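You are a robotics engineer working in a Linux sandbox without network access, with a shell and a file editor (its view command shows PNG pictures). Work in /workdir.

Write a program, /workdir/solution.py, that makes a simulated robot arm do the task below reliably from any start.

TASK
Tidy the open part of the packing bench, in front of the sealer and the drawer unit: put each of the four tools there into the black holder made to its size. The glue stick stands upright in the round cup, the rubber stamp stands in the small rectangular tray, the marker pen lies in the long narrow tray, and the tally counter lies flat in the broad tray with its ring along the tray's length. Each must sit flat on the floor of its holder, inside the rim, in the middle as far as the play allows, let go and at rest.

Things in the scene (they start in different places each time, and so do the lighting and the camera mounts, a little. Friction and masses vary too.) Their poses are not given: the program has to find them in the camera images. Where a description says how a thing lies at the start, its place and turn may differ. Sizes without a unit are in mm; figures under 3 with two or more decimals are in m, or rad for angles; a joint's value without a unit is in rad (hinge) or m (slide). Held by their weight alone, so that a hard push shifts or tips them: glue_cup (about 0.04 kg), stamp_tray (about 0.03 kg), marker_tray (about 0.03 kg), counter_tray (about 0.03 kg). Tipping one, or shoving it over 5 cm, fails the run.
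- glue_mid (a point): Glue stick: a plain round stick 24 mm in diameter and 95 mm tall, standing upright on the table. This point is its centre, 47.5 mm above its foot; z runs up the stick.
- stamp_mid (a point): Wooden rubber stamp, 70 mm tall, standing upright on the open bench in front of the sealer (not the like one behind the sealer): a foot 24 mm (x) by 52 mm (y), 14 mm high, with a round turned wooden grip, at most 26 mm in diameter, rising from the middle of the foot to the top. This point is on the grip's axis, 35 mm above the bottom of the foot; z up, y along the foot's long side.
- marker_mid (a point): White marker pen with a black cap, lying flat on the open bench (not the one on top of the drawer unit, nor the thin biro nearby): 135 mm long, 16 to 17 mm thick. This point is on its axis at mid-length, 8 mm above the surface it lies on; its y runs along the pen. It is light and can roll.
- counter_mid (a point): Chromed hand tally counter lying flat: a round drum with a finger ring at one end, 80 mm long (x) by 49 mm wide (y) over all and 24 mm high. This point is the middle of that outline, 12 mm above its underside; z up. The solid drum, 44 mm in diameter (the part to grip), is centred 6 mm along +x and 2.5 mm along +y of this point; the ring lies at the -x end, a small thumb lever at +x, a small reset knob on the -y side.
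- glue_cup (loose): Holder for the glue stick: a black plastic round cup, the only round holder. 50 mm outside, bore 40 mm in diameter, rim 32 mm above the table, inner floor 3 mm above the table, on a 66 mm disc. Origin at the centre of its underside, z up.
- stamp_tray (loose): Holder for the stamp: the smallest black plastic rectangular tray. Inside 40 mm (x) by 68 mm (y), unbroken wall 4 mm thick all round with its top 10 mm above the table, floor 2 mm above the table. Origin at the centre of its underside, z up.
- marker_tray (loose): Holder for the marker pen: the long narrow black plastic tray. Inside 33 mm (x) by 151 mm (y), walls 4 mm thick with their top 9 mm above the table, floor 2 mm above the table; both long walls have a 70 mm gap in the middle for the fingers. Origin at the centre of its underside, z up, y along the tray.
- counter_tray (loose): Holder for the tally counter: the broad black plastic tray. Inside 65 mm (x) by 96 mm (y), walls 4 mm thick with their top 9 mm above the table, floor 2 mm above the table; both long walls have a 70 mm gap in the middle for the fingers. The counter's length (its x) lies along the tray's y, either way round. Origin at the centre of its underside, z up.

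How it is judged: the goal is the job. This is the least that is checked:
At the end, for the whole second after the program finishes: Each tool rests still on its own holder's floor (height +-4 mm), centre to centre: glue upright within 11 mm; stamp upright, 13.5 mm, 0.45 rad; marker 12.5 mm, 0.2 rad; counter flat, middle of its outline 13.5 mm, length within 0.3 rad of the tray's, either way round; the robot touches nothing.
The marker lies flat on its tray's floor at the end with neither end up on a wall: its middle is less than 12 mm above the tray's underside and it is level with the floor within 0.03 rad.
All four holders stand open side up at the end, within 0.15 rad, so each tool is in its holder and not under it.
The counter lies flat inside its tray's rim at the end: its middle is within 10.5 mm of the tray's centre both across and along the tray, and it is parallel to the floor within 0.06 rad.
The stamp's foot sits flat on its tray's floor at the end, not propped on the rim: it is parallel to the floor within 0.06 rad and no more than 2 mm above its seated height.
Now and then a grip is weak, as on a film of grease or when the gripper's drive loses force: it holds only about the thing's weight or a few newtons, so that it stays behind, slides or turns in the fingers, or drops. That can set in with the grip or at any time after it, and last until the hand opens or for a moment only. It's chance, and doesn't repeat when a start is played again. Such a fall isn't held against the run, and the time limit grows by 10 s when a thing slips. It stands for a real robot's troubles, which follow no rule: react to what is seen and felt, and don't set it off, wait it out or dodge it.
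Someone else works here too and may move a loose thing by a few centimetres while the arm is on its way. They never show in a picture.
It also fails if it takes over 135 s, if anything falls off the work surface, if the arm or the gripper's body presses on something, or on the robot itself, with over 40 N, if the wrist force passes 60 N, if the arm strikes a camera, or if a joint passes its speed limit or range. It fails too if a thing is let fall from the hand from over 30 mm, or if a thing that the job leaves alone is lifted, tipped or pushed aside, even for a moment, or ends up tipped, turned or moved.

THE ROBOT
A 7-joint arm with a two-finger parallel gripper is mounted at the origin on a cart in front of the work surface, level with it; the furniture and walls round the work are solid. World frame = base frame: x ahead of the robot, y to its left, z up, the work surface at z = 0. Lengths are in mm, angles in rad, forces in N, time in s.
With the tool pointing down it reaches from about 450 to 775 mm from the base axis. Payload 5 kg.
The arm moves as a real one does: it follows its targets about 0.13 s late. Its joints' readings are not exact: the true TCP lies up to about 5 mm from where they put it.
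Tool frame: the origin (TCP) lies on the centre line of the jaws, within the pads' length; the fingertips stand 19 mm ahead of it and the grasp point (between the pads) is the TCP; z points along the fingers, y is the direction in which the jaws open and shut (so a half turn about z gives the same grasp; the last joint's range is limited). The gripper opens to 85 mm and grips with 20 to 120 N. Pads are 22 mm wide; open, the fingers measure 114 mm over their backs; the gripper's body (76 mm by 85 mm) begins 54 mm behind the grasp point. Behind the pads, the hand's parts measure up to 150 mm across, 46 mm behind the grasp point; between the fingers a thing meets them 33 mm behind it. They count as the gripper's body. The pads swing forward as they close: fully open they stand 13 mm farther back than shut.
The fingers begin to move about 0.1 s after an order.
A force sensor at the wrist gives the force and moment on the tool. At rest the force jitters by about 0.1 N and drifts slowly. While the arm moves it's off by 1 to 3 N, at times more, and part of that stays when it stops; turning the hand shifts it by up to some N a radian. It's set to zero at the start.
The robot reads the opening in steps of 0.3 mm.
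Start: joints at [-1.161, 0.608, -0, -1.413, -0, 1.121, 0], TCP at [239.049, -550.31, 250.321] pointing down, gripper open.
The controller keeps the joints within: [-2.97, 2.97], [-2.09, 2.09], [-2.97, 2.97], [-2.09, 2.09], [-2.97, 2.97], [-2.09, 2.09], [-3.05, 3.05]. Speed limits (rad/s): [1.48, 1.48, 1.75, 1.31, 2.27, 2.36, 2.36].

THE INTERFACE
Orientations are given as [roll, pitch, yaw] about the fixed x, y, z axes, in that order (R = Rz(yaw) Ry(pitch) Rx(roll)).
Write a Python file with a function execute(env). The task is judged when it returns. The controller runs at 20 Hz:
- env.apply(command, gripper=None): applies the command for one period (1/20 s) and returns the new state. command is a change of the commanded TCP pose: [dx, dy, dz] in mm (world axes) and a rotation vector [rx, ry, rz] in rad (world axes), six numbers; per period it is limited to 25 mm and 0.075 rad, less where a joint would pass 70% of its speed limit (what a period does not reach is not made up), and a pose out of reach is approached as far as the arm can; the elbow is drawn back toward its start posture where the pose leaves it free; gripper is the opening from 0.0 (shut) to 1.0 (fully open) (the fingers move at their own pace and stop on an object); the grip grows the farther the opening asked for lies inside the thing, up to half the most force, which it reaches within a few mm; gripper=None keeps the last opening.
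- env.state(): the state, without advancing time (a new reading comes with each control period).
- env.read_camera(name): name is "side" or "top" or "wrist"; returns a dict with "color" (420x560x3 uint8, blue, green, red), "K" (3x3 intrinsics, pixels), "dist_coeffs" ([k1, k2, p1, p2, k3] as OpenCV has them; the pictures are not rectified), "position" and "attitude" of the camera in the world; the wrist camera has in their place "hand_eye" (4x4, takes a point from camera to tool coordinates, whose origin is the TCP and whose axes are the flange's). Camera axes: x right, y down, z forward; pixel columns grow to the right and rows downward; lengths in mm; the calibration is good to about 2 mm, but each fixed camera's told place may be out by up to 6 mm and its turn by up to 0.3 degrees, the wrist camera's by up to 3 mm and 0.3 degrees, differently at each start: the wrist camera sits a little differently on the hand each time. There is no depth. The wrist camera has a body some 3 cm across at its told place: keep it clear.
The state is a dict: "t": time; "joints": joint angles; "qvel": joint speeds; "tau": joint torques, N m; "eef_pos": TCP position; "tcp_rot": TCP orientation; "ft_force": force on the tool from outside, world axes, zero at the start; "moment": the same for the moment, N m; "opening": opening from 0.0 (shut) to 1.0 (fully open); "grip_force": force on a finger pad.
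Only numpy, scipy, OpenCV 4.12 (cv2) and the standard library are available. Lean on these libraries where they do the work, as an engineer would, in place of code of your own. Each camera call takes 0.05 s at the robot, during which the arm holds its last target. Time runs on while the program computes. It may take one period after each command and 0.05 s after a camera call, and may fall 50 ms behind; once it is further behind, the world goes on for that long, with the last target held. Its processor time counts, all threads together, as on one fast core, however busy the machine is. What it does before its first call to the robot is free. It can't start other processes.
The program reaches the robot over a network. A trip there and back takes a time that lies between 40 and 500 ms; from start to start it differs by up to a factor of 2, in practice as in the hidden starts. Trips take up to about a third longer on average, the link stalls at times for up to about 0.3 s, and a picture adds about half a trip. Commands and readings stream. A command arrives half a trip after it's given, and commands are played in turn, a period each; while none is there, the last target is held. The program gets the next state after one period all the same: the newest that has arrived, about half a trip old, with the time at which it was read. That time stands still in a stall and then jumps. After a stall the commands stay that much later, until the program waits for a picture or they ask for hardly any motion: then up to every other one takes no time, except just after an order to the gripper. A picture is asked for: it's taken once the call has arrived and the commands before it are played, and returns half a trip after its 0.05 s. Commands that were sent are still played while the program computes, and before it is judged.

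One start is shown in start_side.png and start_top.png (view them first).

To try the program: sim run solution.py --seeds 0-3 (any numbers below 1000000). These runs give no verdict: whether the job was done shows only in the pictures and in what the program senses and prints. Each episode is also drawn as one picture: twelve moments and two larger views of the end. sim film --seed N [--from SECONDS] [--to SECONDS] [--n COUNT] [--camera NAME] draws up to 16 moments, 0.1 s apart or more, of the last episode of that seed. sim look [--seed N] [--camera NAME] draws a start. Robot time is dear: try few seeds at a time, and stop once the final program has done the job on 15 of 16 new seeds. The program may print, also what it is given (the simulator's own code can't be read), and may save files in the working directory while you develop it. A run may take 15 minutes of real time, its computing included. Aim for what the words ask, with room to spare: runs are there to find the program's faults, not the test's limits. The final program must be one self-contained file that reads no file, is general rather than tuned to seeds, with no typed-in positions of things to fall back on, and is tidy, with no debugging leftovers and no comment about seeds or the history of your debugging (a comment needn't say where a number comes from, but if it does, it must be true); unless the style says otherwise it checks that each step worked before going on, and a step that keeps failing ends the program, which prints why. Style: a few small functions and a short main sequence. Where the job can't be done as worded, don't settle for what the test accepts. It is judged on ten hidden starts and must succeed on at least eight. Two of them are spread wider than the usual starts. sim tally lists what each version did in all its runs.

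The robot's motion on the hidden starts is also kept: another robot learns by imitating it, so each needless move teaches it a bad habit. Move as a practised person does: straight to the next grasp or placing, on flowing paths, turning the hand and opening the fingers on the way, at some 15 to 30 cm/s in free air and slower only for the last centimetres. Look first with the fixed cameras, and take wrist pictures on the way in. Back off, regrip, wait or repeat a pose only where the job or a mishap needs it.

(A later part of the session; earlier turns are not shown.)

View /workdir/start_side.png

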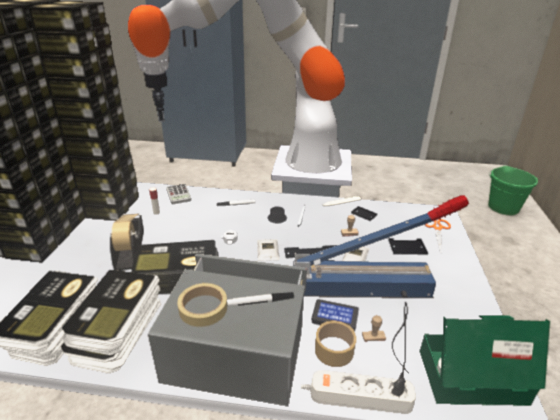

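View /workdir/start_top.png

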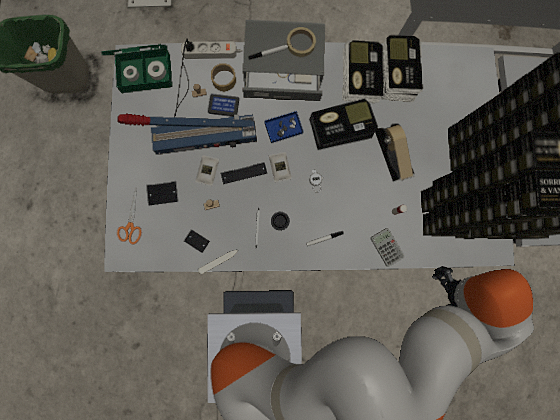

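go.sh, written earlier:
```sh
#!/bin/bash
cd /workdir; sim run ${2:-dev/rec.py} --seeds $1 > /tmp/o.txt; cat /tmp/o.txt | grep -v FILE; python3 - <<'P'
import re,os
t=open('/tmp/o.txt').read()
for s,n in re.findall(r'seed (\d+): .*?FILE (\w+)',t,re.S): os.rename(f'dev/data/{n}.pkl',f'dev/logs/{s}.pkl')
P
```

```bash
cd /workdir && cat -n solution.py | sed -n 1,430p
```

```bash
cd /workdir && cat -n solution.py | sed -n 430,900p
```

```bash
cd /workdir && ls . dev pics | head -100; cat dev/go.sh dev/rec.py dev/drop.py; sim tally
```

```text
     1	"""Put the four tools on the packing bench into their holders.
     2	
     3	The top camera finds the tools, the holders and the clutter.  The wrist camera refines each pose on
     4	the way in, by fitting the thing's outline to the picture.  Units are mm, rad, N and s.  A thing's
     5	pose is a 4x4 matrix with its origin on the underside; a hand is (x, y, z, yaw, tilt about the jaw axis).
     6	"""
     7	import copy
     8	import functools
     9	import itertools
    10	from dataclasses import dataclass
    11	
    12	import cv2
    13	import numpy as np
    14	from scipy.spatial.transform import Rotation
    15	
    16	cv2.setNumThreads(1)
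    17	
    18	PI = np.pi
    19	PERIOD = 0.05
    20	FULL_OPENING = 85
    21	HOVER = 65              # height above a grasp or a seat at which the wrist picture is taken
    22	CRUISE = 270            # speed in free air
    23	GOOD_FIT = 0.55         # least outline score that counts as having seen a thing
    24	ATTEMPTS = 6
    25	PLAY = 22               # how much wider than a tool the fingers open
    26	LIGHT_GRIP = 15         # lets a tool give way in the fingers when it meets the floor
    27	WEIGHTS = np.array([1, 1, 1, 60, 100])   # what a hand's turn counts for in mm
    28	GRIP_STIFFNESS = 62     # more than the grip's force changes for a mm of opening on any of the tools
    29	SLANT = 0.4             # tilts beyond this are only for setting up a toppled tool
    30	UP = np.array([0, 0, 1, 0, 0.0])
    31	
    32	
    33	class Mishap(Exception):
    34	    """A step did not work, and the tool can be taken again."""
    35	
    36	
    37	class Stuck(Exception):
    38	    """The job cannot go on."""
    39	
    40	
    41	# ------------------------------------------------------------------ geometry
    42	
    43	def frame(position=(0, 0, 0), turn=(0, 0, 0)):
    44	    pose = np.eye(4)
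    45	    pose[:3, :3] = cv2.Rodrigues(np.array(turn, float))[0]
    46	    pose[:3, 3] = position
    47	    return pose
    48	
    49	
    50	def from_angles(position, angles):
    51	    return frame(position, Rotation.from_euler("xyz", angles).as_rotvec())
    52	
    53	
    54	def transform(pose, points):
    55	    return points @ pose[:3, :3].T + pose[:3, 3]
    56	
    57	
    58	def turned(pose, turn, about=None):
    59	    """The pose turned by a rotation vector about a point, by default its own origin."""
    60	    about = pose[:3, 3] if about is None else about
    61	    return frame(about, turn) @ frame(-about) @ pose
    62	
    63	
    64	def heading(pose):
    65	    return np.arctan2(pose[..., 1, 0], pose[..., 0, 0])
    66	
    67	
    68	def wrap(angle):
    69	    return (angle + PI) % (2 * PI) - PI
    70	
    71	
    72	def hand_poses(hands):
    73	    """The tool frames of an array of hands."""
    74	    cy, sy, ct, st = (f(hands[..., i]) for i in (3, 4) for f in (np.cos, np.sin))
    75	    x, y, z, nil = hands[..., 0], hands[..., 1], hands[..., 2], np.zeros_like(cy)
    76	    rows = [cy * ct, sy, cy * st, x, sy * ct, -cy, sy * st, y, st, nil, -ct, z, nil, nil, nil, nil + 1]
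    77	    return np.stack(rows, -1).reshape(cy.shape + (4, 4))
    78	
    79	
    80	def hand_of(poses):
    81	    yaw, tilt = np.arctan2(poses[..., 0, 1], -poses[..., 1, 1]), np.arctan2(poses[..., 2, 0], -poses[..., 2, 2])
    82	    return unwound(np.concatenate([poses[..., :3, 3], np.stack([yaw, tilt], -1)], -1))
    83	
    84	
    85	def unwound(hands):
    86	    """The hands with the yaw that lies within a half turn of the last joint's middle."""
    87	    bearing = np.arctan2(hands[..., 1], hands[..., 0])
    88	    hands[..., 3] = bearing + wrap(hands[..., 3] - bearing)
    89	    return hands
    90	
    91	
    92	def grid(xs, ys, zs, step=3):
    93	    axes = [np.arange(low, high + 0.1, step) for low, high in (xs, ys, zs)]
    94	    return np.stack(np.meshgrid(*axes), -1).reshape(-1, 3)
    95	
    96	
    97	# ------------------------------------------------------------------ the things
    98	
    99	DARK, LIGHT, RED, WOOD, PLAIN = range(5)    # how a part stands out; PLAIN may be lighter or darker
   100	
   101	
   102	def box(xs, ys, zs):
   103	    return np.array(list(itertools.product(xs, ys, zs)), float)
   104	
   105	
   106	def lathe(*rings):
   107	    """The corners of a round part, from (height, radius) pairs."""
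   108	    angles = np.linspace(0, 2 * PI, 24, endpoint=False)
   109	    return np.array([(r * np.cos(a), r * np.sin(a), z) for z, r in rings for a in angles])
   110	
   111	
   112	def rod(*rings):
   113	    """A round part of the marker, which lies along y."""
   114	    return lathe(*rings)[:, [0, 2, 1]] + (0, 0, 8)
   115	
   116	
   117	def gapped_tray(width, length):
   118	    x, y = width / 2, length / 2
   119	    return [(DARK, box((-x, x), ys, (0, top))) for ys, top in (((-y, y), 2), ((-y, -35), 9), ((35, y), 9))]
   120	
   121	
   122	@dataclass(eq=False)
   123	class Holder:
   124	    name: str
   125	    parts: list         # convex pieces, as (colour, corners)
   126	    floor: float
   127	    symmetry: int       # the number of turns about z in which it looks the same; 0 if it is round
   128	    keys = [DARK]
   129	    rests = [frame()]
   130	
   131	
   132	@dataclass(eq=False)
   133	class Tool:
   134	    name: str
   135	    parts: list
   136	    keys: list          # the colours to search for
   137	    symmetry: int
   138	    rests: list         # the ways it can lie on the bench; the first is the proper one
   139	    holder: Holder
   140	    seats: np.ndarray   # the turns it may have in the holder
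   141	    grip: np.ndarray    # the point to grip
   142	    width: float        # the opening at which the pads begin to press there
   143	    yaws: np.ndarray    # the turns the hand may have on it
   144	
   145	
   146	ALL_ROUND = np.arange(12) * PI / 6
   147	DRUM = np.array([6, 2.5, 0])
   148	CUP = Holder("glue cup", [(DARK, lathe((0, 33), (3, 33))), (DARK, lathe((3, 25), (32, 25)))], 3, 0)
   149	STAMP_TRAY = Holder("stamp tray", [(DARK, box((-24, 24), (-38, 38), (0, 10)))], 2, 2)
   150	MARKER_TRAY = Holder("marker tray", gapped_tray(41, 159), 2, 2)
   151	COUNTER_TRAY = Holder("counter tray", gapped_tray(73, 104), 2, 2)
   152	GLUE = Tool(
   153	    "glue stick",
   154	    [(RED, lathe((61, 12.3), (93, 12.3))), (LIGHT, lathe((95, 11.8))), (PLAIN, lathe((0, 11.4), (61, 11.4)))],
   155	    keys=[RED, LIGHT], symmetry=0, rests=[frame(), frame((0, 0, 12), (0, PI / 2, 0))],
   156	    holder=CUP, seats=ALL_ROUND, grip=np.array([0, 0, 73]), width=24, yaws=ALL_ROUND)
   157	STAMP = Tool(
   158	    "stamp",
   159	    [(WOOD, box((-11.4, 11.4), (-25.6, 25.6), (4.5, 12.5))), (WOOD, lathe((12.5, 7), (28, 7))),
   160	     (WOOD, lathe((28, 7), (55.6, 12.5), (67, 9.4)))],
   161	    keys=[WOOD], symmetry=2, rests=[frame(), frame((0, 0, 12), (0, PI / 2, 0)), frame((0, 0, 25), (PI / 2 + 0.22, 0, 0))],
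   162	    holder=STAMP_TRAY, seats=np.array([0, PI]), grip=np.array([0, 0, 54]), width=24.5, yaws=ALL_ROUND)
   163	MARKER = Tool(
   164	    "marker",
   165	    [(DARK, rod((22.6, 8.5), (68.2, 6.3))), (LIGHT, rod((-66.9, 5.8), (22.6, 5.8)))],
   166	    keys=[DARK, LIGHT], symmetry=1, rests=[frame()],
   167	    holder=MARKER_TRAY, seats=np.array([0, PI]), grip=np.array([0, 0, 8]), width=16, yaws=np.array([-PI, PI]) / 2)
   168	COUNTER = Tool(
   169	    "counter",
   170	    [(DARK, box((-5.1, 5.1), (-12.3, 12.3), (24.2,)) + DRUM), (LIGHT, lathe((24, 19.1)) + DRUM),
   171	     (LIGHT, box((21, 33.5), (-6, 6), (18.3,)) + DRUM), (PLAIN, lathe((0, 21.7), (18.1, 21.7)) + DRUM)],
   172	    keys=[DARK, LIGHT], symmetry=1, rests=[frame()],
   173	    holder=COUNTER_TRAY, seats=np.array([-PI, PI]) / 2, grip=DRUM + (0, 0, 24), width=42.5,
   174	    yaws=np.array([0, 0.7, -0.7, PI, PI + 0.7, PI - 0.7]))     # on the reset knob or clear of it
   175	TOOLS = [GLUE, STAMP, MARKER, COUNTER]
   176	BARREL = [(LIGHT, rod((-67, 7.2), (22.6, 7.7))), (DARK, rod((22.6, 8.5), (25, 8.4)))]
   177	
   178	
   179	def against_black(tool):
   180	    """The parts of a tool that show in front of its holder."""
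   181	    return BARREL if tool is MARKER else tool.parts
   182	
   183	
   184	def nearest_rest(thing, pose):
   185	    return max(thing.rests, key=lambda rest: abs(rest[2, :2]) @ abs(pose[2, :2]) + rest[2, 2] * pose[2, 2])
   186	
   187	
   188	def corners(thing):
   189	    return np.concatenate([points for _, points in thing.parts])
   190	
   191	
   192	# ------------------------------------------------------------------ the hand and the arm
   193	
   194	OPEN_PADS = [(DARK, box((-10.2, 9.8), (side * 42.5, side * 49.8), (4.8, -31))) for side in (-1, 1)]
   195	
   196	
   197	def fingertip(opening):
   198	    """How far the fingertips stand ahead of the TCP."""
   199	    return 20 - 13 * (opening / FULL_OPENING) ** 2.6
   200	
   201	
   202	def hand_shape(opening):
   203	    """Convex parts that cover the hand as the wrist camera sees it."""
   204	    half, tip = opening / 2, fingertip(opening)
   205	    parts = [box((-20, 12), (-45, 45), (-57, -60))]
   206	    for side in (-1, 1):
   207	        parts += [box((-11, 10), (half, half + 8), (tip - 3, tip - 38)) * (1, side, 1),
   208	                  box((-8, 7), (half + 8, half + 14), (tip - 10, tip - 38)) * (1, side, 1),
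   209	                  np.r_[box((-18, 18), (half + 3, half + 28), (tip - 42,)),
   210	                        box((-18, 18), (half / 2 + 2, 75), (-60,))] * (1, side, 1)]
   211	    return [(DARK, points) for points in parts]
   212	
   213	
   214	def hand_spheres(opening):
   215	    """Spheres (x, y, z, radius) that cover the fingers, the body, the camera and the wrist."""
   216	    half, tip = opening / 2, fingertip(opening)
   217	    finger = [(-4, half + 5, tip - 7, 7), (4, half + 5, tip - 7, 7), (0, half + 7, tip - 22, 11),
   218	              (0, half + 14, tip - 47, 17), (0, half / 4 + 45, -60, 19)]
   219	    body = [(0, 0, -75, 40), (0, 0, -115, 45), (74, 12, -123, 24), (0, 0, -190, 58), (0, 0, -280, 93)]
   220	    return np.r_[finger, np.multiply(finger, (1, -1, 1, 1)), body]
   221	
   222	
   223	def arm_joints(poses):
   224	    """Joints 1, 2, 4, 5, 6 and 7 with the elbow up, and the wrist's distance from the shoulder."""
   225	    poses = poses.reshape(-1, 4, 4)
   226	    x, y, z = (poses[:, :3, 3] - 280 * poses[:, :3, 2] - (0, 0, 360)).T
   227	    span = np.sqrt(x * x + y * y + z * z)
   228	    bend = np.arccos(np.clip((span ** 2 - 420 ** 2 - 400 ** 2) / (2 * 420 * 400), -1, 1))
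   229	    base = np.arctan2(y, x)
   230	    shoulder = np.arctan2(np.hypot(x, y), z) - np.arctan2(400 * np.sin(bend), 420 + 400 * np.cos(bend))
   231	    forearm = Rotation.from_euler("ZY", np.c_[base, shoulder + bend]).as_matrix()
   232	    w = forearm.transpose(0, 2, 1) @ poses[:, :3, :3]
   233	    wrist = np.arctan2(w[:, 1, 2], w[:, 0, 2]), np.arccos(w[:, 2, 2]), np.arctan2(-w[:, 2, 1], w[:, 2, 0])
   234	    return np.stack([base, shoulder, -bend, *wrist], 1), span
   235	
   236	
   237	def strain(hands):
   238	    """A cost that rises steeply as the arm nears a joint's stop, full stretch or a straight wrist."""
   239	    joints, span = arm_joints(hand_poses(hands))
   240	    excess = [(430 - span) / 6, (span - 785) / 8, (abs(joints[:, 3]) - 2.4) / 0.15, (0.4 - joints[:, 4]) / 0.1,
   241	              (joints[:, 4] - 1.9) / 0.06, (abs(joints[:, 5]) - 2.6) / 0.08]
   242	    return (np.maximum(excess, 0) ** 2).sum(0).reshape(hands.shape[:-1])
   243	
   244	
   245	def schedule(waypoints, speeds):
   246	    """One hand per period along the waypoints, within the joints' speeds, corners and ends rounded off."""
   247	    steps = np.diff(waypoints, axis=0)
   248	    swings = abs(wrap(np.diff(arm_joints(hand_poses(waypoints))[0], axis=0)))
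   249	    spans = np.max([np.linalg.norm(steps[:, :3], axis=1) / speeds, np.hypot(*steps[:, 3:].T) / 1.25,
   250	                    (swings / (0.56 * np.array([1.48, 1.48, 1.31, 2.27, 2.36, 2.36]))).max(1)], axis=0)
   251	    times = np.r_[0, np.cumsum(spans + 1e-6)]
   252	    window = np.hanning(10)[1:-1]
   253	    ticks = np.arange(2 - len(window), times[-1] / PERIOD + len(window)) * PERIOD
   254	    return np.stack([np.convolve(np.interp(ticks, times, column), window / window.sum(), "valid")
   255	                     for column in waypoints.T], 1)
   256	
   257	
   258	class Arm:
   259	    """Streams hands to the controller and keeps the newest readings."""
   260	
   261	    def __init__(self, env):
   262	        self.env, self.state = env, env.state()
   263	        self.hand = self.home = hand_of(self.sensed())
   264	        self.target = self.sensed()
   265	        self.order = FULL_OPENING       # the opening asked for
   266	        self.clear_height = 0           # how high it must be before it may move sideways
   267	        shot = env.read_camera("wrist")
   268	        self.hand_eye = calibrated(View(shot, self.target @ shot["hand_eye"]), np.array(shot["hand_eye"]))
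   269	
   270	    def sensed(self):
   271	        return from_angles(self.state["eef_pos"], self.state["tcp_rot"])
   272	
   273	    def opening(self):
   274	        return self.state["opening"] * FULL_OPENING
   275	
   276	    def risen(self):
   277	        return self.hand + max(0, self.clear_height - self.hand[2]) * UP
   278	
   279	    def send(self, hand):
   280	        pose = hand_poses(hand)
   281	        turn = cv2.Rodrigues(pose[:3, :3] @ self.target[:3, :3].T)[0].ravel()
   282	        self.state = self.env.apply(np.r_[pose[:3, 3] - self.target[:3, 3], turn], self.order / FULL_OPENING)
   283	        self.hand, self.target = hand, pose
   284	
   285	    def move(self, waypoints, speeds, until=lambda: False):
   286	        """Move through the waypoints; True if the condition stopped it."""
   287	        for hand in schedule(np.vstack([self.hand, waypoints]), speeds):
   288	            self.send(hand)
   289	            if until():
   290	                return True
   291	        return False
   292	
   293	    def wait(self, seconds, until):
   294	        for _ in range(round(seconds / PERIOD)):
   295	            if until():
   296	                return True
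   297	            self.send(self.hand)
   298	        return until()
   299	
   300	    def look(self):
   301	        """A wrist picture, once the arm has all but caught up."""
   302	        self.send(self.hand)
   303	        shot = self.env.read_camera("wrist")
   304	        self.state = self.env.state()
   305	        lag = hand_of(self.sensed()) - self.hand
   306	        if np.linalg.norm(lag * WEIGHTS) > 3:       # more than lag: a command was cut short
   307	            self.hand, self.target, lag = self.hand + lag, self.sensed(), 0
   308	        pose = hand_poses(self.hand + 2.5 * lag)    # the picture is older than the reading
   309	        return View(shot, pose @ self.hand_eye)
   310	
   311	    def past_hand(self, view):
   312	        return view.without(hand_shape(self.opening()), view.pose @ np.linalg.inv(self.hand_eye))
   313	
   314	    def look_from_top(self):
   315	        shot = self.env.read_camera("top")
   316	        return View(shot, from_angles(shot["position"], shot["attitude"]))
   317	
   318	
   319	# ------------------------------------------------------------------ vision
   320	
   321	def in_zone(points):
   322	    """Whether points lie in the open part of the bench, within the arm's reach."""
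   323	    x, y = points[..., 0], points[..., 1]
   324	    return (x > 295) & (x < 745) & (y > -600) & (y < 500) & (np.hypot(x, y) < 800)
   325	
   326	
   327	class View:
   328	    """A rectified picture, in colours relative to the bare bench, with its camera's pose."""
   329	
   330	    def __init__(self, shot, pose):
   331	        self.pose, self.K = pose, np.array(shot["K"], float)
   332	        image = cv2.undistort(shot["color"], self.K, np.array(shot["dist_coeffs"], float)).astype(np.float32)
   333	        linear = cv2.pow(image / self.bench_colour(image), 2.2)     # edges blur evenly only in linear light
   334	        self.relative = cv2.GaussianBlur(linear, (3, 3), 0.6)
   335	        blue, green, red = cv2.split(self.relative)
   336	        light = (blue + green + red) / 3
   337	        self.contrast = {DARK: light / -0.55, LIGHT: light / 0.22, PLAIN: light / 0.22,
   338	                         RED: (red - green) / (light + 0.3) / 0.25, WOOD: (red - blue) / (light + 0.3) / 0.28}
   339	        self.clear = np.pad(np.ones_like(light[3:-3, 3:-3]), 3)
   340	
   341	    def bench_colour(self, image):
   342	        small = cv2.resize(image, None, fx=0.1, fy=0.1, interpolation=cv2.INTER_AREA)
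   343	        pixels = np.stack(np.meshgrid(*(np.arange(n) * 10 + 5 for n in small.shape[1::-1])), -1)
   344	        bench = in_zone(self.on_level(pixels, 0)) & (small.min(2) > 50)
   345	        colour = np.median(small[bench], axis=0) if bench.any() else small.mean((0, 1))
   346	        for tolerance in (0.2, 0.1, 0.06):
   347	            bare = np.dstack([bench & (abs(small / colour - 1).max(2) < tolerance)] * 3).astype(np.float32)
   348	            total, weight = (cv2.GaussianBlur(layer, (0, 0), 3.2) for layer in (small * bare, bare))
   349	            colour = (total + 1e-4 * colour) / (weight + 1e-4)
   350	        return cv2.resize(colour, image.shape[1::-1])
   351	
   352	    def project(self, points):
   353	        local = (points - self.pose[:3, 3]) @ self.pose[:3, :3]
   354	        return local[..., :2] / np.maximum(local[..., 2:], 10) * self.K[0, 0] + self.K[:2, 2]
   355	
   356	    def on_level(self, pixels, z):
   357	        """Where the rays through these pixels meet the height z."""
   358	        rays = (pixels - self.K[:2, 2]) / self.K[0, 0] @ self.pose[:3, :2].T + self.pose[:3, 2]
   359	        return self.pose[:3, 3] + rays * ((z - self.pose[2, 3]) / rays[..., 2:])
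   360	
   361	    def scale(self, point):
   362	        return self.K[0, 0] / np.linalg.norm(point - self.pose[:3, 3])
   363	
   364	    def placed(self, pose):
   365	        view = copy.copy(self)
   366	        view.pose = pose
   367	        return view
   368	
   369	    def without(self, parts, pose, margin=4):
   370	        """The same view with these parts' pixels left out of every fit."""
   371	        view = copy.copy(self)
   372	        view.clear = self.clear.copy()
   373	        for _, points in parts:
   374	            hull = cv2.convexHull(self.project(transform(pose, points)).round().astype(np.int32))
   375	            cv2.fillConvexPoly(view.clear, hull, 0)
   376	            cv2.polylines(view.clear, [hull], True, 0, 2 * margin)
   377	        return view
   378	
   379	
   380	def sample(image, pixels):
   381	    return cv2.remap(image, pixels.astype(np.float32), None, cv2.INTER_LINEAR)
   382	
   383	
   384	def outline(view, parts, pose, spacing):
   385	    """Points on the visible edges of the parts, with their outward normals in the picture and colours."""
   386	    hulls, rims = [], []
   387	    for colour, points in parts:
   388	        points = transform(pose, points)
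   389	        pixels, scale = view.project(points), view.scale(points.mean(0))
   390	        order = cv2.convexHull(pixels.astype(np.float32), returnPoints=False)[:, 0]
   391	        start, end = order, np.r_[order[1:], order[0]]
   392	        sides = pixels[end] - pixels[start]
   393	        lengths = np.hypot(*sides.T) + 1e-9
   394	        normals, run = sides[:, ::-1] * (1, -1) / lengths[:, None], np.cumsum(lengths)
   395	        at = np.arange(min(spacing * scale, run[-1]) / 2, run[-1], spacing * scale)
   396	        side = np.searchsorted(run, at)
   397	        back = ((run[side] - at) / lengths[side])[:, None]
   398	        hulls.append((colour, scale, normals, (normals * pixels[start]).sum(1)))
   399	        rims.append((points[start[side]] * back + points[end[side]] * (1 - back), normals[side],
   400	                     np.full(len(at), colour), np.full(len(at), scale)))
   401	    points, normals, colours, scales = map(np.concatenate, zip(*rims))
   402	    outside, seen = view.project(points) + normals, np.ones(len(points), bool)
   403	    for colour, scale, planes, offsets in hulls:
   404	        seen &= ~((outside @ planes.T < offsets).all(1) & ((scales < scale) | (colours == colour)))
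   405	    return points[seen], normals[seen], colours[seen]
   406	
   407	
   408	def match(view, parts, pose, shifts):
   409	    """For each shift of the pose, how well the outline agrees with the picture; 1 at best."""
   410	    points, normals, colours = outline(view, parts, pose, spacing=5)
   411	    across = (normals * max(1.2, 2.2 * view.scale(pose[:3, 3]))).astype(np.float32)
   412	    axes = view.pose[:3, :3] @ view.K.T
   413	    points, shifts = (((points - view.pose[:3, 3]) @ axes).astype(np.float32), (shifts @ axes).astype(np.float32))
   414	    total, count = 0, 0.1 * len(points)
   415	    for colour in set(colours):
   416	        rows = colours == colour
   417	        u, v, depth = (points[rows, i] + shifts[:, i, None] for i in range(3))
   418	        u, v, (du, dv) = u / np.maximum(depth, 10), v / np.maximum(depth, 10), across[rows].T
   419	        inner, outer = (cv2.remap(view.contrast[colour], u + side * du, v + side * dv, cv2.INTER_LINEAR)
   420	                        for side in (-1, 1))
   421	        clear = cv2.remap(view.clear, u, v, cv2.INTER_NEAREST)
   422	        step = abs(inner - outer) if colour == PLAIN else inner - outer
   423	        total, count = total + (np.clip(step, -1, 1) * clear).sum(1), count + clear.sum(1)
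   424	    return 1.1 * total / count
   425	
   426	
   427	def refine(view, parts, pose, slack):
   428	    """Pull the outline onto the picture's edges; slack is how freely each of the six freedoms gives."""
   429	    moved, stiffness = np.zeros(6), 1 / np.square(slack)
   430	    for reach in (4.5, 3, 2, 1.5, 1.5):
```

```text
   430	    for reach in (4.5, 3, 2, 1.5, 1.5):
   431	        points, normals, colours = outline(view, parts, pose, spacing=2)
   432	        pixels = view.project(points)
   433	        offsets = np.linspace(-1, 1, 25) * max(2, reach * view.scale(pose[:3, 3]))
   434	        lines = pixels[:, None] + normals[:, None] * offsets[:, None]
   435	        fall = np.zeros(lines.shape[:2])
   436	        for colour in set(colours):
   437	            image, rows = view.contrast[colour], colours == colour
   438	            across = 0.7 * normals[rows, None]
   439	            step = sample(image, lines[rows] - across) - sample(image, lines[rows] + across)
   440	            fall[rows] = abs(step) if colour == PLAIN else step
   441	        peak = fall.max(1)
   442	        crest = np.maximum(fall - 0.7 * peak[:, None], 0) + 1e-9
   443	        error = crest @ offsets / crest.sum(1)
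   444	        weight = np.clip(peak / 0.4 - 0.3, 0, 1) * sample(view.clear, pixels[None])[0]
   445	        weight /= (1 + (error / (0.4 * offsets[-1])) ** 2) ** 2
   446	        slopes = ((view.project(points + np.eye(3)[:, None]) - pixels) * normals).sum(2).T
   447	        jacobian = np.c_[slopes, np.cross(points - pose[:3, 3], slopes)]
   448	        step = np.linalg.solve(jacobian.T @ (jacobian * weight[:, None]) + np.diag(stiffness),
   449	                               jacobian.T @ (weight * error) - stiffness * moved)
   450	        pose, moved = frame(step[:3]) @ turned(pose, step[3:]), moved + step
   451	    return pose
   452	
   453	
   454	def search(view, parts, poses, shifts, slack):
   455	    """The best fit, as (score, pose), among these poses moved by these shifts."""
   456	    scores = np.array([match(view, parts, pose, shifts) for pose in poses])
   457	    best, shift = np.unravel_index(scores.argmax(), scores.shape)
   458	    pose = refine(view, parts, frame(shifts[shift]) @ poses[best], slack)
   459	    lengthwise = pose[:3, np.ptp(np.concatenate([points for _, points in parts]), axis=0).argmax()]
   460	    slides = np.outer(np.arange(-24, 25, 2), lengthwise * (np.ptp(shifts, axis=0) > 0))
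   461	    slide = slides[match(view, parts, pose, slides).argmax()]       # long sides say little about this direction
   462	    if np.linalg.norm(slide) > 3:
   463	        pose = refine(view, parts, frame(slide) @ pose, slack)
   464	    return match(view, parts, pose, np.zeros((1, 3)))[0], pose
   465	
   466	
   467	def patches(view, colour, extent, allowed):
   468	    """The centre pixel and direction of the few patches of this colour nearest this extent."""
   469	    blue, green, red = cv2.split(view.relative)
   470	    mask = (np.maximum(red, blue) < 0.6 if colour == DARK else green > 1.18 if colour == LIGHT else
   471	            red > 1.6 * (blue if colour == WOOD else green) + 0.03) & (view.clear > 0)
   472	    found = []
   473	    for contour in cv2.findContours(mask.astype(np.uint8), cv2.RETR_LIST, cv2.CHAIN_APPROX_NONE)[0]:
   474	        rim = view.on_level(contour[:, 0], 0) if len(contour) > 5 else np.zeros((1, 3))
   475	        if len(rim) > 1 and allowed(rim.mean(0)):
   476	            centre, size, angle = cv2.minAreaRect(rim[:, :2].astype(np.float32))
   477	            misfit = abs(np.log((np.sort(size) + 5) / (np.sort(extent) + 2))).sum()
   478	            found.append((misfit, view.project(np.array([*centre, 0])), np.radians(angle + 90 * (size[0] < size[1]))))
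   479	    return [patch[1:] for patch in sorted(found, key=lambda patch: patch[0])[:5] if patch[0] < 1.5]
   480	
   481	
   482	def find(view, thing, rest, allowed):
   483	    """The best fit, as (score, pose), of a thing that rests in this way at any allowed place."""
   484	    poses = []
   485	    for colour in thing.keys:
   486	        points = np.concatenate([points for own, points in thing.parts if own == colour])
   487	        extent = np.ptp(transform(rest, points), axis=0)[:2]
   488	        for pixel, angle in patches(view, colour, extent, allowed):
   489	            yaws = np.arange(16) * PI / 8
   490	            if thing.symmetry == 0 and rest[2, 2] > 0.9:
   491	                yaws = yaws[:1]
   492	            elif extent.max() > 70:
   493	                yaws = angle + (extent[0] < extent[1]) * PI / 2 + np.array([0, PI])
   494	            for yaw in yaws:
   495	                pose = frame(turn=(0, 0, yaw)) @ rest
   496	                centre = transform(pose, (points.min(0) + points.max(0)) / 2)
   497	                poses.append(frame(view.on_level(pixel, centre[2]) - centre) @ pose)
   498	    if not poses:
   499	        return 0, rest
   500	    return search(view, thing.parts, poses, grid((-12, 12), (-12, 12), (0, 0)), (20, 20, 0.01, 1e-3, 1e-3, 0.3))
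   501	
   502	
   503	def best_fit(fits):
   504	    return max(fits, key=lambda fit: fit[0])
   505	
   506	
   507	def calibrated(view, hand_eye):
   508	    """The wrist camera's place on the hand, corrected by where it sees the open pads."""
   509	    links = [(DARK, box((-30, 20), (side * 51, side * 80), (0, -40))) for side in (-1, 1)]
   510	    view = view.placed(hand_eye).without(links + hand_shape(FULL_OPENING)[3::3], frame(), 1)
   511	    score, pads = search(view, OPEN_PADS, [frame()], grid((-3, 3), (-3, 3), (0, 0), 1.5), (2, 2, 2) + (1e-4,) * 3)
   512	    return np.linalg.inv(pads) @ hand_eye if score > GOOD_FIT else hand_eye
   513	
   514	
   515	def in_hand(view, hand_eye, tool, held):
   516	    """The tool's pose in the tool frame, in case it has slid or turned in the fingers."""
   517	    view, parts = view.placed(hand_eye).without(hand_shape(0)[:1], frame()), against_black(tool)
   518	    spin = 1e-3 if tool is MARKER else 0.05
   519	    score, pose = search(view, parts, [held], grid((-3, 3), (0, 0), (0, 0)), (3, 0.02, 0.02, 1e-3, 1e-3, spin))
   520	    if tool is not MARKER:      # seen along its length, its pitch does not show; the floor levels it
   521	        poses = [turned(held, (0, pitch, 0), np.zeros(3)) for pitch in np.arange(-1.2, 1.21, 0.1) if score < 0.7]
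   522	        other_score, other = search(view, parts, poses or [pose], grid((-12, 12), (0, 0), (-3, 33)),
   523	                                    (5, 0.02, 5, 1e-3, 0.2, 0.2))
   524	        slid = np.linalg.norm((other - pose)[:3, 3]) > 5 or other[:3, 2] @ pose[:3, 2] < np.cos(0.1)
   525	        if slid and other_score > score:
   526	            score, pose = other_score, other
   527	    return pose if score > 0.45 else held
   528	
   529	
   530	def find_near(view, thing, pose, radius):
   531	    """The best fit, as (score, pose), of a thing that may have been shifted and turned on the bench."""
   532	    turns = [0] if thing.symmetry == 0 and pose[2, 2] > 0.9 else np.arange(-(radius // 10), radius // 10 + 1) * 0.08
   533	    return search(view, thing.parts, [turned(pose, (0, 0, turn)) for turn in turns],
   534	                  grid((-radius, radius), (-radius, radius), (0, 0), 4), (20, 20, 2, 1e-3, 1e-3, 0.3))
   535	
   536	
   537	# ------------------------------------------------------------------ what is where
   538	
   539	class Bench:
   540	    """The poses of the tools and holders, and maps of the distance to the clutter."""
   541	    CELL, CORNER = 4, np.array([150, -900, 0])
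   542	
   543	    def __init__(self, view):
   544	        self.poses, self.offsets, self.heights = {}, [], []
   545	        self.offset = np.zeros(3)       # what the wrist camera adds to the top camera's positions
   546	        for thing in [tool.holder for tool in TOOLS] + TOOLS:
   547	            score, pose = find(view, thing, thing.rests[0], in_zone)
   548	            if score < 0.45:
   549	                raise Stuck(f"the top camera does not show the {thing.name}")
   550	            self.poses[thing], view = pose, view.without(thing.parts, pose, 2)
   551	        self.unconfirmed = set(self.poses)
   552	        self.layers, self.first_view = self.clutter(view), view
   553	
   554	    def clutter(self, view):
   555	        """(Distance map, height) of flat clutter, of bulky things, and of those too tall to reach over."""
   556	        cells = np.pad(np.indices((200, 375)).transpose(1, 2, 0), ((0, 0), (0, 0), (0, 1))) * self.CELL + self.CORNER
   557	        smooth = cv2.blur(view.relative, (3, 3))
   558	        contrast = np.maximum(abs(smooth - 1).max(2), 1.8 * np.ptp(smooth, axis=2)) * view.clear
   559	
   560	        def covered(z, least):
   561	            bare = (contrast < least).astype(np.float32)
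   562	            return (sample(bare, view.project(cells + (0, 0, z))) < 0.5) & (cells[..., 0] > 310) & (cells[..., 1] < 500)
   563	
   564	        flat = cv2.morphologyEx(covered(0, 0.16).astype(np.uint8), cv2.MORPH_CLOSE, np.ones((5, 5)))
   565	        bold = cv2.morphologyEx(covered(0, 0.45).astype(np.uint8), cv2.MORPH_CLOSE, np.ones((3, 3)))
   566	        _, labels = cv2.connectedComponents(cv2.morphologyEx(bold, cv2.MORPH_OPEN, np.ones((5, 5))))
   567	        areas = np.bincount(labels.ravel())
   568	        bulky = (areas * self.CELL ** 2 > 14000)[labels] & (labels > 0)
   569	        hidden = np.all([covered(z, 0.3) for z in range(100, 600, 50)], axis=0)     # no bench shows behind it
   570	        towering = bulky & (np.bincount(labels.ravel(), hidden.ravel()) > 0.55 * areas)[labels]
   571	        return [(cv2.distanceTransform((mask == 0).astype(np.uint8), cv2.DIST_L2, 5).clip(0, 100) * self.CELL, height)
   572	                for mask, height in ((flat, 20), (bulky, 165), (towering, 2000))]
   573	
   574	    def uncluttered(self, point):
   575	        x, y, _ = (point - self.CORNER - self.offset) / self.CELL
   576	        return in_zone(point) and self.layers[0][0][round(x), round(y)] > 8
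   577	
   578	    def spot(self, view, thing, fallen=False):
   579	        """Refine a thing's pose in a wrist picture, wherever it has got to; False if it does not show."""
   580	        score, pose = find_near(view, thing, self.poses[thing], 60)
   581	        if fallen or score < 0.68:
   582	            rough = [find(view, thing, frame((0, 0, self.offset[2])) @ rest, self.uncluttered) for rest in thing.rests]
   583	            score, pose = best_fit([(score, pose)] + [find_near(view, thing, fit[1], 12) for fit in rough if fit[0] > 0.6])
   584	        if score < GOOD_FIT:
   585	            return False
   586	        origin = nearest_rest(thing, pose)[2, 3]
   587	        if abs(pose[2, 3] - origin - self.offset[2]) < 6.5:     # else it lies on top of something
   588	            own = [] if fallen else [pose[2, 3] - origin] * (3 if isinstance(thing, Holder) else 1)
   589	            self.heights += own
   590	            pose[:3, 3] = view.on_level(view.project(pose[:3, 3]), origin + np.mean(self.heights + own))
   591	        self.poses[thing], error = pose, (pose - self.poses[thing])[:3, 3]
   592	        if thing in self.unconfirmed and np.linalg.norm(error) < 15:
   593	            self.offsets.append((self.offset + error)[:2])
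   594	        self.unconfirmed.discard(thing)
   595	        change = np.r_[np.mean(self.offsets or [(0, 0)], axis=0), np.mean(self.heights or [0])] - self.offset
   596	        self.offset += change
   597	        self.poses.update({other: frame(change) @ self.poses[other] for other in self.unconfirmed})
   598	        return True
   599	
   600	    def recover(self, view, thing):
   601	        """Look for a lost thing in a new top picture, but not in the clutter; False if it does not show."""
   602	        change = cv2.blur(abs(view.relative - self.first_view.relative).max(2), (5, 5))
   603	
   604	        def allowed(point):
   605	            return in_zone(point) and (self.uncluttered(point) or sample(change, view.project(point)[None, None]) > 0.2)
   606	
   607	        score, pose = best_fit(find(view, thing, rest, allowed) for rest in thing.rests)
   608	        if score > GOOD_FIT:
   609	            self.poses[thing] = frame(self.offset) @ pose
   610	            self.unconfirmed.discard(thing)
   611	        return score > GOOD_FIT
   612	
   613	    def crowding(self, hands, spheres, poses, margin):
   614	        """A cost for each hand that rises as the spheres come within the margin of anything."""
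   615	        tools = hand_poses(hands).reshape(-1, 4, 4).astype(np.float32)
   616	        centres = np.c_[spheres[:, :3], np.ones(len(spheres))].astype(np.float32)
   617	        x, y, z = (tools[:, i] @ centres.T for i in range(3))
   618	        origin = self.CORNER + self.offset
   619	        cells = np.dstack([y - origin[1], x - origin[0]]) / self.CELL
   620	        gaps = [np.hypot(sample(distance, np.clip(cells, 0, (373, 198))), np.maximum(z - height, 0))
   621	                for distance, height in self.layers]
   622	        gaps.append(np.where(spheres[:, 3] > 18, z, 1000))     # the bench itself, which only the fingers may near
   623	        for thing, pose in poses.items():
   624	            level = frame(turn=(0, 0, np.arctan2(*pose[1::-1, np.argmin(abs(pose[2, :2]))])))
   625	            points = transform(pose, corners(thing)) @ level[:3, :3]
   626	            doubt = (25, 25, 0) if thing in self.unconfirmed and pose is self.poses[thing] and points[:, 2].max() > 50 else 0
   627	            low, high, (c, s) = (points.min(0) - doubt).tolist(), (points.max(0) + doubt).tolist(), level[:2, 0].tolist()
   628	            gaps.append(np.sqrt(sum(np.maximum(np.maximum(low[i] - value, value - high[i]), 0) ** 2
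   629	                                    for i, value in enumerate((c * x + s * y, c * y - s * x, z)))))
   630	        gaps = (np.array(gaps) - spheres[:, 3]).min(2)
   631	        return 5 * (np.maximum(1 - gaps / margin, 0) ** 2).sum(0).reshape(hands.shape[:-1])
   632	
   633	
   634	def seat(tool, poses):
   635	    return poses[tool.holder] @ frame((0, 0, tool.holder.floor))
   636	
   637	
   638	def toppled(tool, pose):
   639	    return len(tool.rests) > 1 and pose[2, 2] < 0.98
   640	
   641	
   642	def seated(tool, poses):
   643	    """Whether the tool is on its holder's floor, square and near the middle."""
   644	    error = np.linalg.inv(seat(tool, poses)) @ poses[tool]
   645	    square = tool.symmetry == 0 or abs(wrap(heading(error) - tool.seats)).min() < 0.12
   646	    return square and error[2, 2] > 0.99 and np.hypot(*error[:2, 3]) < 8 and abs(error[2, 3]) < 5
   647	
   648	
   649	# ------------------------------------------------------------------ planning; costs are in seconds
   650	
   651	def finger_depth(tool, hands):
   652	    """How far the pads' lowest corners lie below the TCP."""
   653	    return fingertip(tool.width) * np.cos(hands[..., 4]) + 11 * abs(np.sin(hands[..., 4]))
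   654	
   655	
   656	def grasps(tool, pose):
   657	    """The hands that could grip the tool.  A toppled one is taken aslant, to be set up in the air."""
   658	    yaws, tilts, bottom = heading(pose) + tool.yaws, np.arange(-2, 3) * 0.17, transform(pose, corners(tool))[:, 2].min()
   659	    if toppled(tool, pose):
   660	        yaws, tilts = np.arctan2(pose[1, 2], pose[0, 2]) + np.array([0, PI]), np.arange(-8, 9) * 0.15
   661	    hands = np.array([(*transform(pose, tool.grip), yaw, tilt) for yaw in yaws for tilt in tilts])
   662	    hands[:, 2] = np.maximum(hands[:, 2], bottom + 4 + finger_depth(tool, hands))
   663	    return unwound(hands)
   664	
   665	
   666	def placings(tool, held, goals):
   667	    """For each pose of the tool in the hand, the hands that bring it to each of the goal poses."""
   668	    hands = hand_of(goals @ np.linalg.inv(held)[:, None])
   669	    hands[..., :3] += (goals - hand_poses(hands) @ held[:, None])[..., :3, 3]
   670	    floor = transform(goals[0], corners(tool))[:, 2].min()
   671	    hands[..., 2] = np.maximum(hands[..., 2], floor + 3.5 + finger_depth(tool, hands))
   672	    return hands
   673	
   674	
   675	def seats(tool, poses):
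   676	    return np.array([turned(seat(tool, poses), (0, 0, turn)) for turn in tool.seats])
   677	
   678	
   679	def stopovers(bench, tool):
   680	    """The goal poses that stand a toppled tool on a free spot, and those that lay it there across the arm."""
   681	    pose, others = bench.poses[tool], {thing: pose for thing, pose in bench.poses.items() if thing is not tool}
   682	    spots = np.array([(r * np.cos(a), r * np.sin(a), bench.offset[2], a, 0)
   683	                      for r in (490, 530, 570) for a in np.arange(-0.7, 0.6, 0.05)])
   684	    spot = spots[np.argmin(bench.crowding(spots, np.zeros((1, 4)), others, 130)
   685	                           + np.linalg.norm(spots[:, :3] - pose[:3, 3], axis=1) / CRUISE)]
   686	    rest = nearest_rest(tool, pose)
   687	    lying = frame(turn=(0, 0, -np.arctan2(rest[1, 2], rest[0, 2]))) @ rest
   688	    return (np.array([frame(spot[:3], (0, 0, turn)) for turn in ALL_ROUND]),
   689	            np.array([frame(spot[:3], (0, 0, spot[3] + turn)) @ frame((-40, 0, 0)) @ lying for turn in (-PI / 2, PI / 2)]))
   690	
   691	
   692	def duration(start, end):
   693	    change = end - start
   694	    turning = np.hypot(change[..., 3], change[..., 4])
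   695	    return np.maximum(np.linalg.norm(change[..., :3], axis=-1) / CRUISE, turning / 1.25) + 0.2 * turning
   696	
   697	
   698	def above(hands):
   699	    """Where to look from before coming down to these hands; drawn back if the fingers would hide the spot."""
   700	    back = HOVER * np.tan(hands[..., 4:].clip(0, 1)) * (hands[..., 4:] > SLANT)
   701	    return hands + HOVER * UP - back * (np.cos(hands[..., 3:4]) * np.eye(5)[0] + np.sin(hands[..., 3:4]) * np.eye(5)[1])
   702	
   703	
   704	def awkwardness(bench, poses, tool, hands, ignored):
   705	    others = {thing: pose for thing, pose in poses.items() if thing not in ignored}
   706	    return (bench.crowding(hands, hand_spheres(tool.width + PLAY), others, 20) + 3 * abs(hands[..., 4]) ** 1.5
   707	            + np.maximum(strain(hands), strain(above(hands))))
   708	
   709	
   710	def best_grasp(bench, poses, tool, start, goals):
   711	    """(Cost, grasp, placing) of the easiest way to take the tool to one of the goal poses."""
   712	    picks = grasps(tool, poses[tool])
   713	    places = placings(tool, np.linalg.inv(hand_poses(picks)) @ poses[tool], goals)
   714	    costs = (duration(start, picks) + awkwardness(bench, poses, tool, picks, [tool]))[:, None]
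   715	    costs = costs + duration(picks[:, None], places) + awkwardness(bench, poses, tool, places, [tool, tool.holder])
   716	    costs += 30 * ((picks[:, 4:] < -SLANT) | (places[..., 4] > SLANT))     # the camera would get a poor view
   717	    pick, place = np.unravel_index(costs.argmin(), costs.shape)
   718	    return costs.min(), picks[pick], places[pick, place]
   719	
   720	
   721	def best_start(bench, tool, start):
   722	    """The grasp to make now, and the goal poses of a stopover if the tool cannot go straight to its holder."""
   723	    def plan(goals, pose=bench.poses[tool], hand=start):
   724	        return best_grasp(bench, bench.poses | {tool: pose}, tool, hand, goals)
   725	
   726	    seated_poses = seats(tool, bench.poses)
   727	    options = [(plan(seated_poses), 0, None)]
   728	    if toppled(tool, bench.poses[tool]):
   729	        standing, lying = stopovers(bench, tool)
   730	        options.append((plan(standing), 3, standing))
   731	        for goals in lying[:, None]:
   732	            first = plan(goals)
   733	            rest = min(plan(seated_poses, goals[0], first[2])[0], plan(standing, goals[0], first[2])[0] + 3)
   734	            options.append((first, rest + 1, goals))
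   735	    (_, hand, _), _, stopover = min(options, key=lambda option: option[0][0] + option[1])
   736	    return hand, stopover
   737	
   738	
   739	def best_placing(bench, tool, held, start, stopover):
   740	    hands = placings(tool, held[None], seats(tool, bench.poses) if stopover is None else stopover)[0]
   741	    return hands[np.argmin(duration(start, hands) + awkwardness(bench, bench.poses, tool, hands, [tool, tool.holder]))]
   742	
   743	
   744	def best_order(bench, start):
   745	    """The order with the least travel in which no tool is in the way of another."""
   746	    @functools.cache
   747	    def job(tool, done):
   748	        poses = bench.poses | {other: seat(other, bench.poses) for other in done}
   749	        return best_grasp(bench, poses, tool, unwound(np.r_[poses[tool][:3, 3], start[3:]]), seats(tool, poses))
   750	
   751	    def cost(order):
   752	        total, hand = 1.5 * (order[0] is MARKER), start     # its low grasp gains from knowing the bench's height
   753	        for i, tool in enumerate(order):
   754	            effort, pick, place = job(tool, frozenset(order[:i]) & {GLUE, STAMP})
   755	            total, hand = total + effort + np.linalg.norm((pick - hand)[:2]) / CRUISE, place
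   756	        return total
   757	
   758	    return min(itertools.permutations(TOOLS), key=cost)
   759	
   760	
   761	def best_route(bench, start, end, spheres, poses):
   762	    """Waypoints of the shortest arch from start to end that stays clear and within reach."""
   763	    u = np.linspace(0, 1, 25)[:, None]
   764	    line = start + (end - start) * (u * u * (3 - 2 * u) * 0.7 + 0.3 * u)
   765	    outward = np.r_[(start + end)[:2], 0, 0, 0] / np.linalg.norm((start + end)[:2])
   766	    size = min(1, np.linalg.norm((end - start)[:2]) / 150)
   767	    routes = np.array([line + 4 * u * (1 - u) * (rise * size * UP + bow * outward)
   768	                       for rise in (25, 60, 100) for bow in (0, -40, 40, -90, 90)])
   769	    lengths = np.linalg.norm(np.diff(routes[..., :3], axis=1), axis=2).sum(1)
   770	    trouble = bench.crowding(routes, spheres, poses, 35) + strain(routes)
   771	    return routes[np.argmin(lengths / CRUISE + 0.2 * trouble.sum(1))]
   772	
   773	
   774	# ------------------------------------------------------------------ the steps
   775	
   776	def travel(arm, bench, goal, tool=None, held=None, opening=0):
   777	    """Rise clear and swing over to the goal, either with a held tool or setting the fingers' opening."""
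   778	    def dropped():
   779	        if tool and arm.hand[2] > min(low + 6, clear):
   780	            arm.order = tool.width - 8
   781	        elif not tool and arm.hand[2] > clear:
   782	            arm.order = opening or arm.order
   783	        return tool and arm.state["grip_force"] < 0.1 and arm.opening() < tool.width - 6
   784	
   785	    spheres, poses = hand_spheres(max(opening, arm.opening())), dict(bench.poses)
   786	    if tool:
   787	        spheres = np.r_[spheres, np.pad(transform(held, corners(tool)[::7]), ((0, 0), (0, 1)))]
   788	        del poses[tool]
   789	    route = best_route(bench, arm.risen(), goal, spheres, poses)
   790	    low, clear = arm.hand[2], min(route[0, 2], goal[2]) - 5
   791	    if arm.move(route, np.r_[170, np.full(len(route) - 3, CRUISE), 170, 110], dropped):
   792	        raise Mishap(f"the {tool.name} slipped from the fingers")
   793	    arm.clear_height = 0
   794	
   795	
   796	def lower(arm, goal, tool=None):
   797	    """Line up and come down to the goal, easing the grip on a held tool; False if that was cut short."""
   798	    idle, arm.clear_height = arm.state["ft_force"][2], goal[2] + HOVER
   799	
   800	    def interrupted():
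   801	        grip = arm.state["grip_force"]
   802	        if tool and grip > LIGHT_GRIP:
   803	            arm.order = max(arm.order + 0.03, arm.opening() + (grip - LIGHT_GRIP) / GRIP_STIFFNESS - 0.1)
   804	        return arm.state["ft_force"][2] > idle + 6 or (tool and grip < 0.3)
   805	
   806	    return not arm.move(goal + np.outer([48, 9, 0], UP), np.array([130, 130, 45]), interrupted)
   807	
   808	
   809	def lined_up(arm, hand):
   810	    return np.linalg.norm((above(hand) - arm.hand) * WEIGHTS) < 25
   811	
   812	
   813	def close(arm, tool):
   814	    """Close until the tool is felt; the full squeeze would press it into the bench and waits for the lift."""
   815	    def felt():
   816	        if arm.opening() < arm.order + 0.6:
   817	            arm.order -= 0.4
   818	        return arm.state["grip_force"] > 10
   819	
   820	    arm.order = tool.width - 1.2
   821	    if not arm.wait(1, felt) or abs(arm.opening() - tool.width) > 7:
   822	        raise Mishap(f"no firm grip on the {tool.name}")
   823	
   824	
   825	def pick(arm, bench, tool, fallen):
   826	    """Grip the tool; return its pose in the tool frame and the stopover, if it needs one."""
   827	    hand, stopover = best_start(bench, tool, arm.hand)
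   828	    for _ in range(ATTEMPTS):
   829	        travel(arm, bench, above(hand), opening=tool.width + PLAY)
   830	        if not bench.spot(arm.past_hand(arm.look()), tool, fallen):
   831	            raise Mishap(f"the {tool.name} is not where it was")
   832	        hand, stopover = best_start(bench, tool, arm.hand)
   833	        if lined_up(arm, hand):
   834	            break
   835	    else:
   836	        raise Mishap(f"the {tool.name} does not keep still")
   837	    if not lower(arm, hand):
   838	        raise Mishap(f"the fingers met something on the way to the {tool.name}")
   839	    close(arm, tool)
   840	    return np.linalg.inv(arm.target) @ bench.poses[tool], stopover
   841	
   842	
   843	def place(arm, bench, tool, held, stopover):
   844	    """Carry the tool to its holder or its stopover and set it down; return its last pose in the tool frame."""
   845	    hand = best_placing(bench, tool, held, arm.hand, stopover)
   846	    for _ in range(ATTEMPTS):
   847	        travel(arm, bench, above(hand), tool, held)
   848	        view = arm.look()
   849	        held = in_hand(view, arm.hand_eye, tool, held)
   850	        view = arm.past_hand(view).without(tool.parts, arm.target @ held, 6)
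   851	        if stopover is None and not bench.spot(view, tool.holder):
   852	            look_again(arm, bench, tool.holder, tool, held)
   853	        hand = best_placing(bench, tool, held, arm.hand, stopover)
   854	        if lined_up(arm, hand) and lower(arm, hand + 0.5 * UP, tool):
   855	            return held
   856	    raise Stuck(f"the {tool.name} cannot be set down")
   857	
   858	
   859	def release(arm, bench, tool, held):
   860	    """Let go, and see in a picture where the tool has come to rest."""
   861	    arm.order = tool.width + PLAY
   862	    if not arm.wait(1.2, lambda: arm.opening() > tool.width + 6):
   863	        raise Stuck("the fingers do not open")
   864	    view = arm.past_hand(arm.look())
   865	    score, pose = search(view, against_black(tool), [arm.target @ held], grid((-9, 9), (-9, 9), (0, 0)),
   866	                         (5, 5, 0.1, 1e-3, 1e-3, 0.1))
   867	    bench.poses[tool] = pose
   868	    if score < 0.45:
   869	        raise Mishap(f"the {tool.name} is not where it was let go")
   870	
   871	
   872	def look_again(arm, bench, thing, tool=None, held=None):
   873	    """Draw the arm out of the top camera's way and find a thing that the wrist camera has lost."""
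   874	    travel(arm, bench, arm.home, tool, held)
   875	    if not bench.recover(arm.look_from_top(), thing):
   876	        raise Stuck(f"the {thing.name} is nowhere to be seen")
   877	
   878	
   879	def retrace(arm, bench, tool):
   880	    """After a mishap, open the hand and find the tool, first from above where it was last felt."""
   881	    spot, arm.order = np.r_[arm.state["eef_pos"][:2], arm.hand[2:]], tool.width + PLAY
   882	    arm.wait(1.2, lambda: arm.opening() > tool.width + 6)
   883	    spot[2] = max(spot[2], arm.clear_height, 135)
   884	    travel(arm, bench, spot, opening=FULL_OPENING)
   885	    if not bench.spot(arm.past_hand(arm.look()), tool, fallen=True):
   886	        look_again(arm, bench, tool)
   887	
   888	
   889	def put_away(arm, bench, tool):
   890	    for attempt in range(ATTEMPTS):
   891	        try:
   892	            held, stopover = pick(arm, bench, tool, fallen=attempt > 0)
   893	            release(arm, bench, tool, place(arm, bench, tool, held, stopover))
   894	        except Mishap as mishap:
   895	            print(f"Mishap: {mishap}")
   896	            retrace(arm, bench, tool)
   897	        if seated(tool, bench.poses):
   898	            return
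   899	    raise Stuck(f"the {tool.name} is not in the {tool.holder.name} after {ATTEMPTS} tries")
   900
```

```text
.:
dev
pics
solution.py
start_side.png
start_top.png

dev:
common.py
data
drop.py
explore.pkl
explore.py
go.sh
grab.py
logs
p1.py
rec.py
starts
summ.py
t1.py
t2.py
t3.py
t4.py
t5.py
t6.py
t7.py
t8.py
t9.py
tune.py
view.py

pics:
film_25_0.png
film_26_0.png
film_27_0.png
film_30_1.png
film_30_2.png
film_30_3.png
film_34_2.png
film_34_3.png
film_34_4.png
film_34_5.png
film_38_4.png
film_38_6.png
film_38_7.png
film_38_8.png
film_40_4.png
film_40_6.png
film_42_7.png
film_42_8.png
film_44_7.png
film_44_8.png
film_50_10.png
film_50_11.png
film_50_12.png
film_50_13.png
film_50_14.png
film_50_9.png
look_1.png
look_2.png
look_3.png
#!/bin/bash
cd /workdir; sim run ${2:-dev/rec.py} --seeds $1 > /tmp/o.txt; cat /tmp/o.txt | grep -v FILE; python3 - <<'P'
import re,os
t=open('/tmp/o.txt').read()
for blk in re.split(r'^seed ',t,flags=re.M)[1:]:
    m=re.search(r'FILE (\w+)',blk)
    if m and os.path.exists(f'dev/data/{m[1]}.pkl'): os.rename(f'dev/data/{m[1]}.pkl',f'dev/logs/{re.match(r"[0-9]+",blk)[0]}.pkl')
P
import pickle, zlib, traceback, numpy as np, sys, types
S=types.ModuleType('sol'); sys.modules['sol']=S
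exec(compile(open('/workdir/solution.py').read(),'solution.py','exec'),S.__dict__)
def hook(r): pass
class Rec:
    def __init__(s,env): s.env=env; s.log=[]; s.pics=[]; s.fits=[]
    def state(s): return s.env.state()
    def apply(s,c,gripper=None):
        st=s.env.apply(c,gripper); s.log.append((np.array(c),gripper,st))
        if np.linalg.norm(st['ft_force'])>30: s.save()
        return st
    def read_camera(s,n):
        a=s.env.state(); c=s.env.read_camera(n); s.pics.append((n,c,a,s.env.state(),len(s.log)))
        if len(s.pics)==1: s.n='%x'%zlib.crc32(c['color'].tobytes()); print('FILE',s.n,flush=True)
        return c
    def save(s): pickle.dump((s.log,s.pics,s.fits),open('/workdir/dev/data/%s.pkl'%s.n,'wb'))
def execute(env):
    r=Rec(env); hook(r); search=S.search; names={id(t.parts):t.name for t in S.TOOLS+[t.holder for t in S.TOOLS]}
    names[id(S.BARREL)]='barrel'
    def s2(view,parts,poses,shifts,slack):
        sc,T=search(view,parts,poses,shifts,slack); n=names.get(id(parts),'pads')
        r.fits.append((len(r.pics)-1,n,sc,T,view.pose,np.packbits(view.clear>0)))
        return sc,T
    S.search=s2
    try: S.execute(r)
    except Exception: print(traceback.format_exc())
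    finally:
        S.search=search; r.save()
import pickle, zlib, traceback, numpy as np, sys, types
S=types.ModuleType('sol'); sys.modules['sol']=S
exec(compile(open('/workdir/solution.py').read(),'solution.py','exec'),S.__dict__)
def hook(r): pass
class Rec:
    def __init__(s,env): s.env=env; s.log=[]; s.pics=[]; s.fits=[]
    def state(s): return s.env.state()
    def apply(s,c,gripper=None):
        st=s.env.apply(c,gripper); s.log.append((np.array(c),gripper,st))
        if np.linalg.norm(st['ft_force'])>30: s.save()
        return st
    def read_camera(s,n):
        a=s.env.state(); c=s.env.read_camera(n); s.pics.append((n,c,a,s.env.state(),len(s.log)))
        if len(s.pics)==1: s.n='%x'%zlib.crc32(c['color'].tobytes()); print('FILE',s.n,flush=True)
        return c
    def save(s): pickle.dump((s.log,s.pics,s.fits),open('/workdir/dev/data/%s.pkl'%s.n,'wb'))
def execute(env):
    r=Rec(env); hook(r); search=S.search; names={id(t.parts):t.name for t in S.TOOLS+[t.holder for t in S.TOOLS]}
    names[id(S.BARREL)]='barrel'
    def s2(view,parts,poses,shifts,slack):
        sc,T=search(view,parts,poses,shifts,slack); n=names.get(id(parts),'pads')
        r.fits.append((len(r.pics)-1,n,sc,T,view.pose,np.packbits(view.clear>0)))
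        return sc,T
    S.search=s2
    try: S.execute(r)
    except Exception: print(traceback.format_exc())
    finally:
        S.search=search; r.save()

DROP={'glue stick':0.5,'stamp':0.5}
place0=S.place
def hook(r):
    """Development only: let go of some tools part-way through their first carry."""
    todo=dict(DROP); apply0=r.apply; st={'goal':None,'n':0}
    def place(arm,bench,tool,held,so):
        print('carry',tool.name,'stopover',None if so is None else (len(so),so[0,:3,3].round()),arm.hand.round(2))
        if tool.name in todo:
            g=bench.poses[tool.holder][:2,3]; st.update(goal=g,d=np.linalg.norm(g-arm.hand[:2])*todo.pop(tool.name),arm=arm,w=tool.width)
        return place0(arm,bench,tool,held,so)
    def apply(c,gripper=None):
        if st['goal'] is not None and np.linalg.norm(st['goal']-st['arm'].hand[:2])<st['d']: st.update(goal=None,n=5)
        if st['n']: st['n']-=1; gripper=(st['w']+2)/85
        return apply0(c,gripper)
    r.apply=apply; S.place=place
version 1, dev/grab.py: 4 runs, on seeds 0-3; peak wrist force 0 N, highest fall 0 mm
version 2, dev/grab.py: 20 runs, on seeds 4-23; peak wrist force 0 N, highest fall 0 mm
version 3, dev/explore.py: 1 runs, on seeds 0; peak wrist force 2 N, highest fall 0 mm
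version 4, dev/rec.py: 5 runs, on seeds 0-3; peak wrist force 64 N, highest fall 17 mm
version 5, dev/rec.py: 4 runs, on seeds 2-5; peak wrist force 63 N, highest fall 0 mm
version 6, dev/rec.py: 6 runs, on seeds 4,6-8; peak wrist force 18 N, highest fall 0 mm
version 7, dev/drop.py: 2 runs, on seeds 7-8; peak wrist force 4 N, highest fall 56 mm
version 8, dev/drop.py: 2 runs, on seeds 7-8; peak wrist force 29 N, highest fall 66 mm
version 9, dev/rec.py: 6 runs, on seeds 9-14; peak wrist force 29 N, highest fall 0 mm
The program as it stands hasn't run.
```

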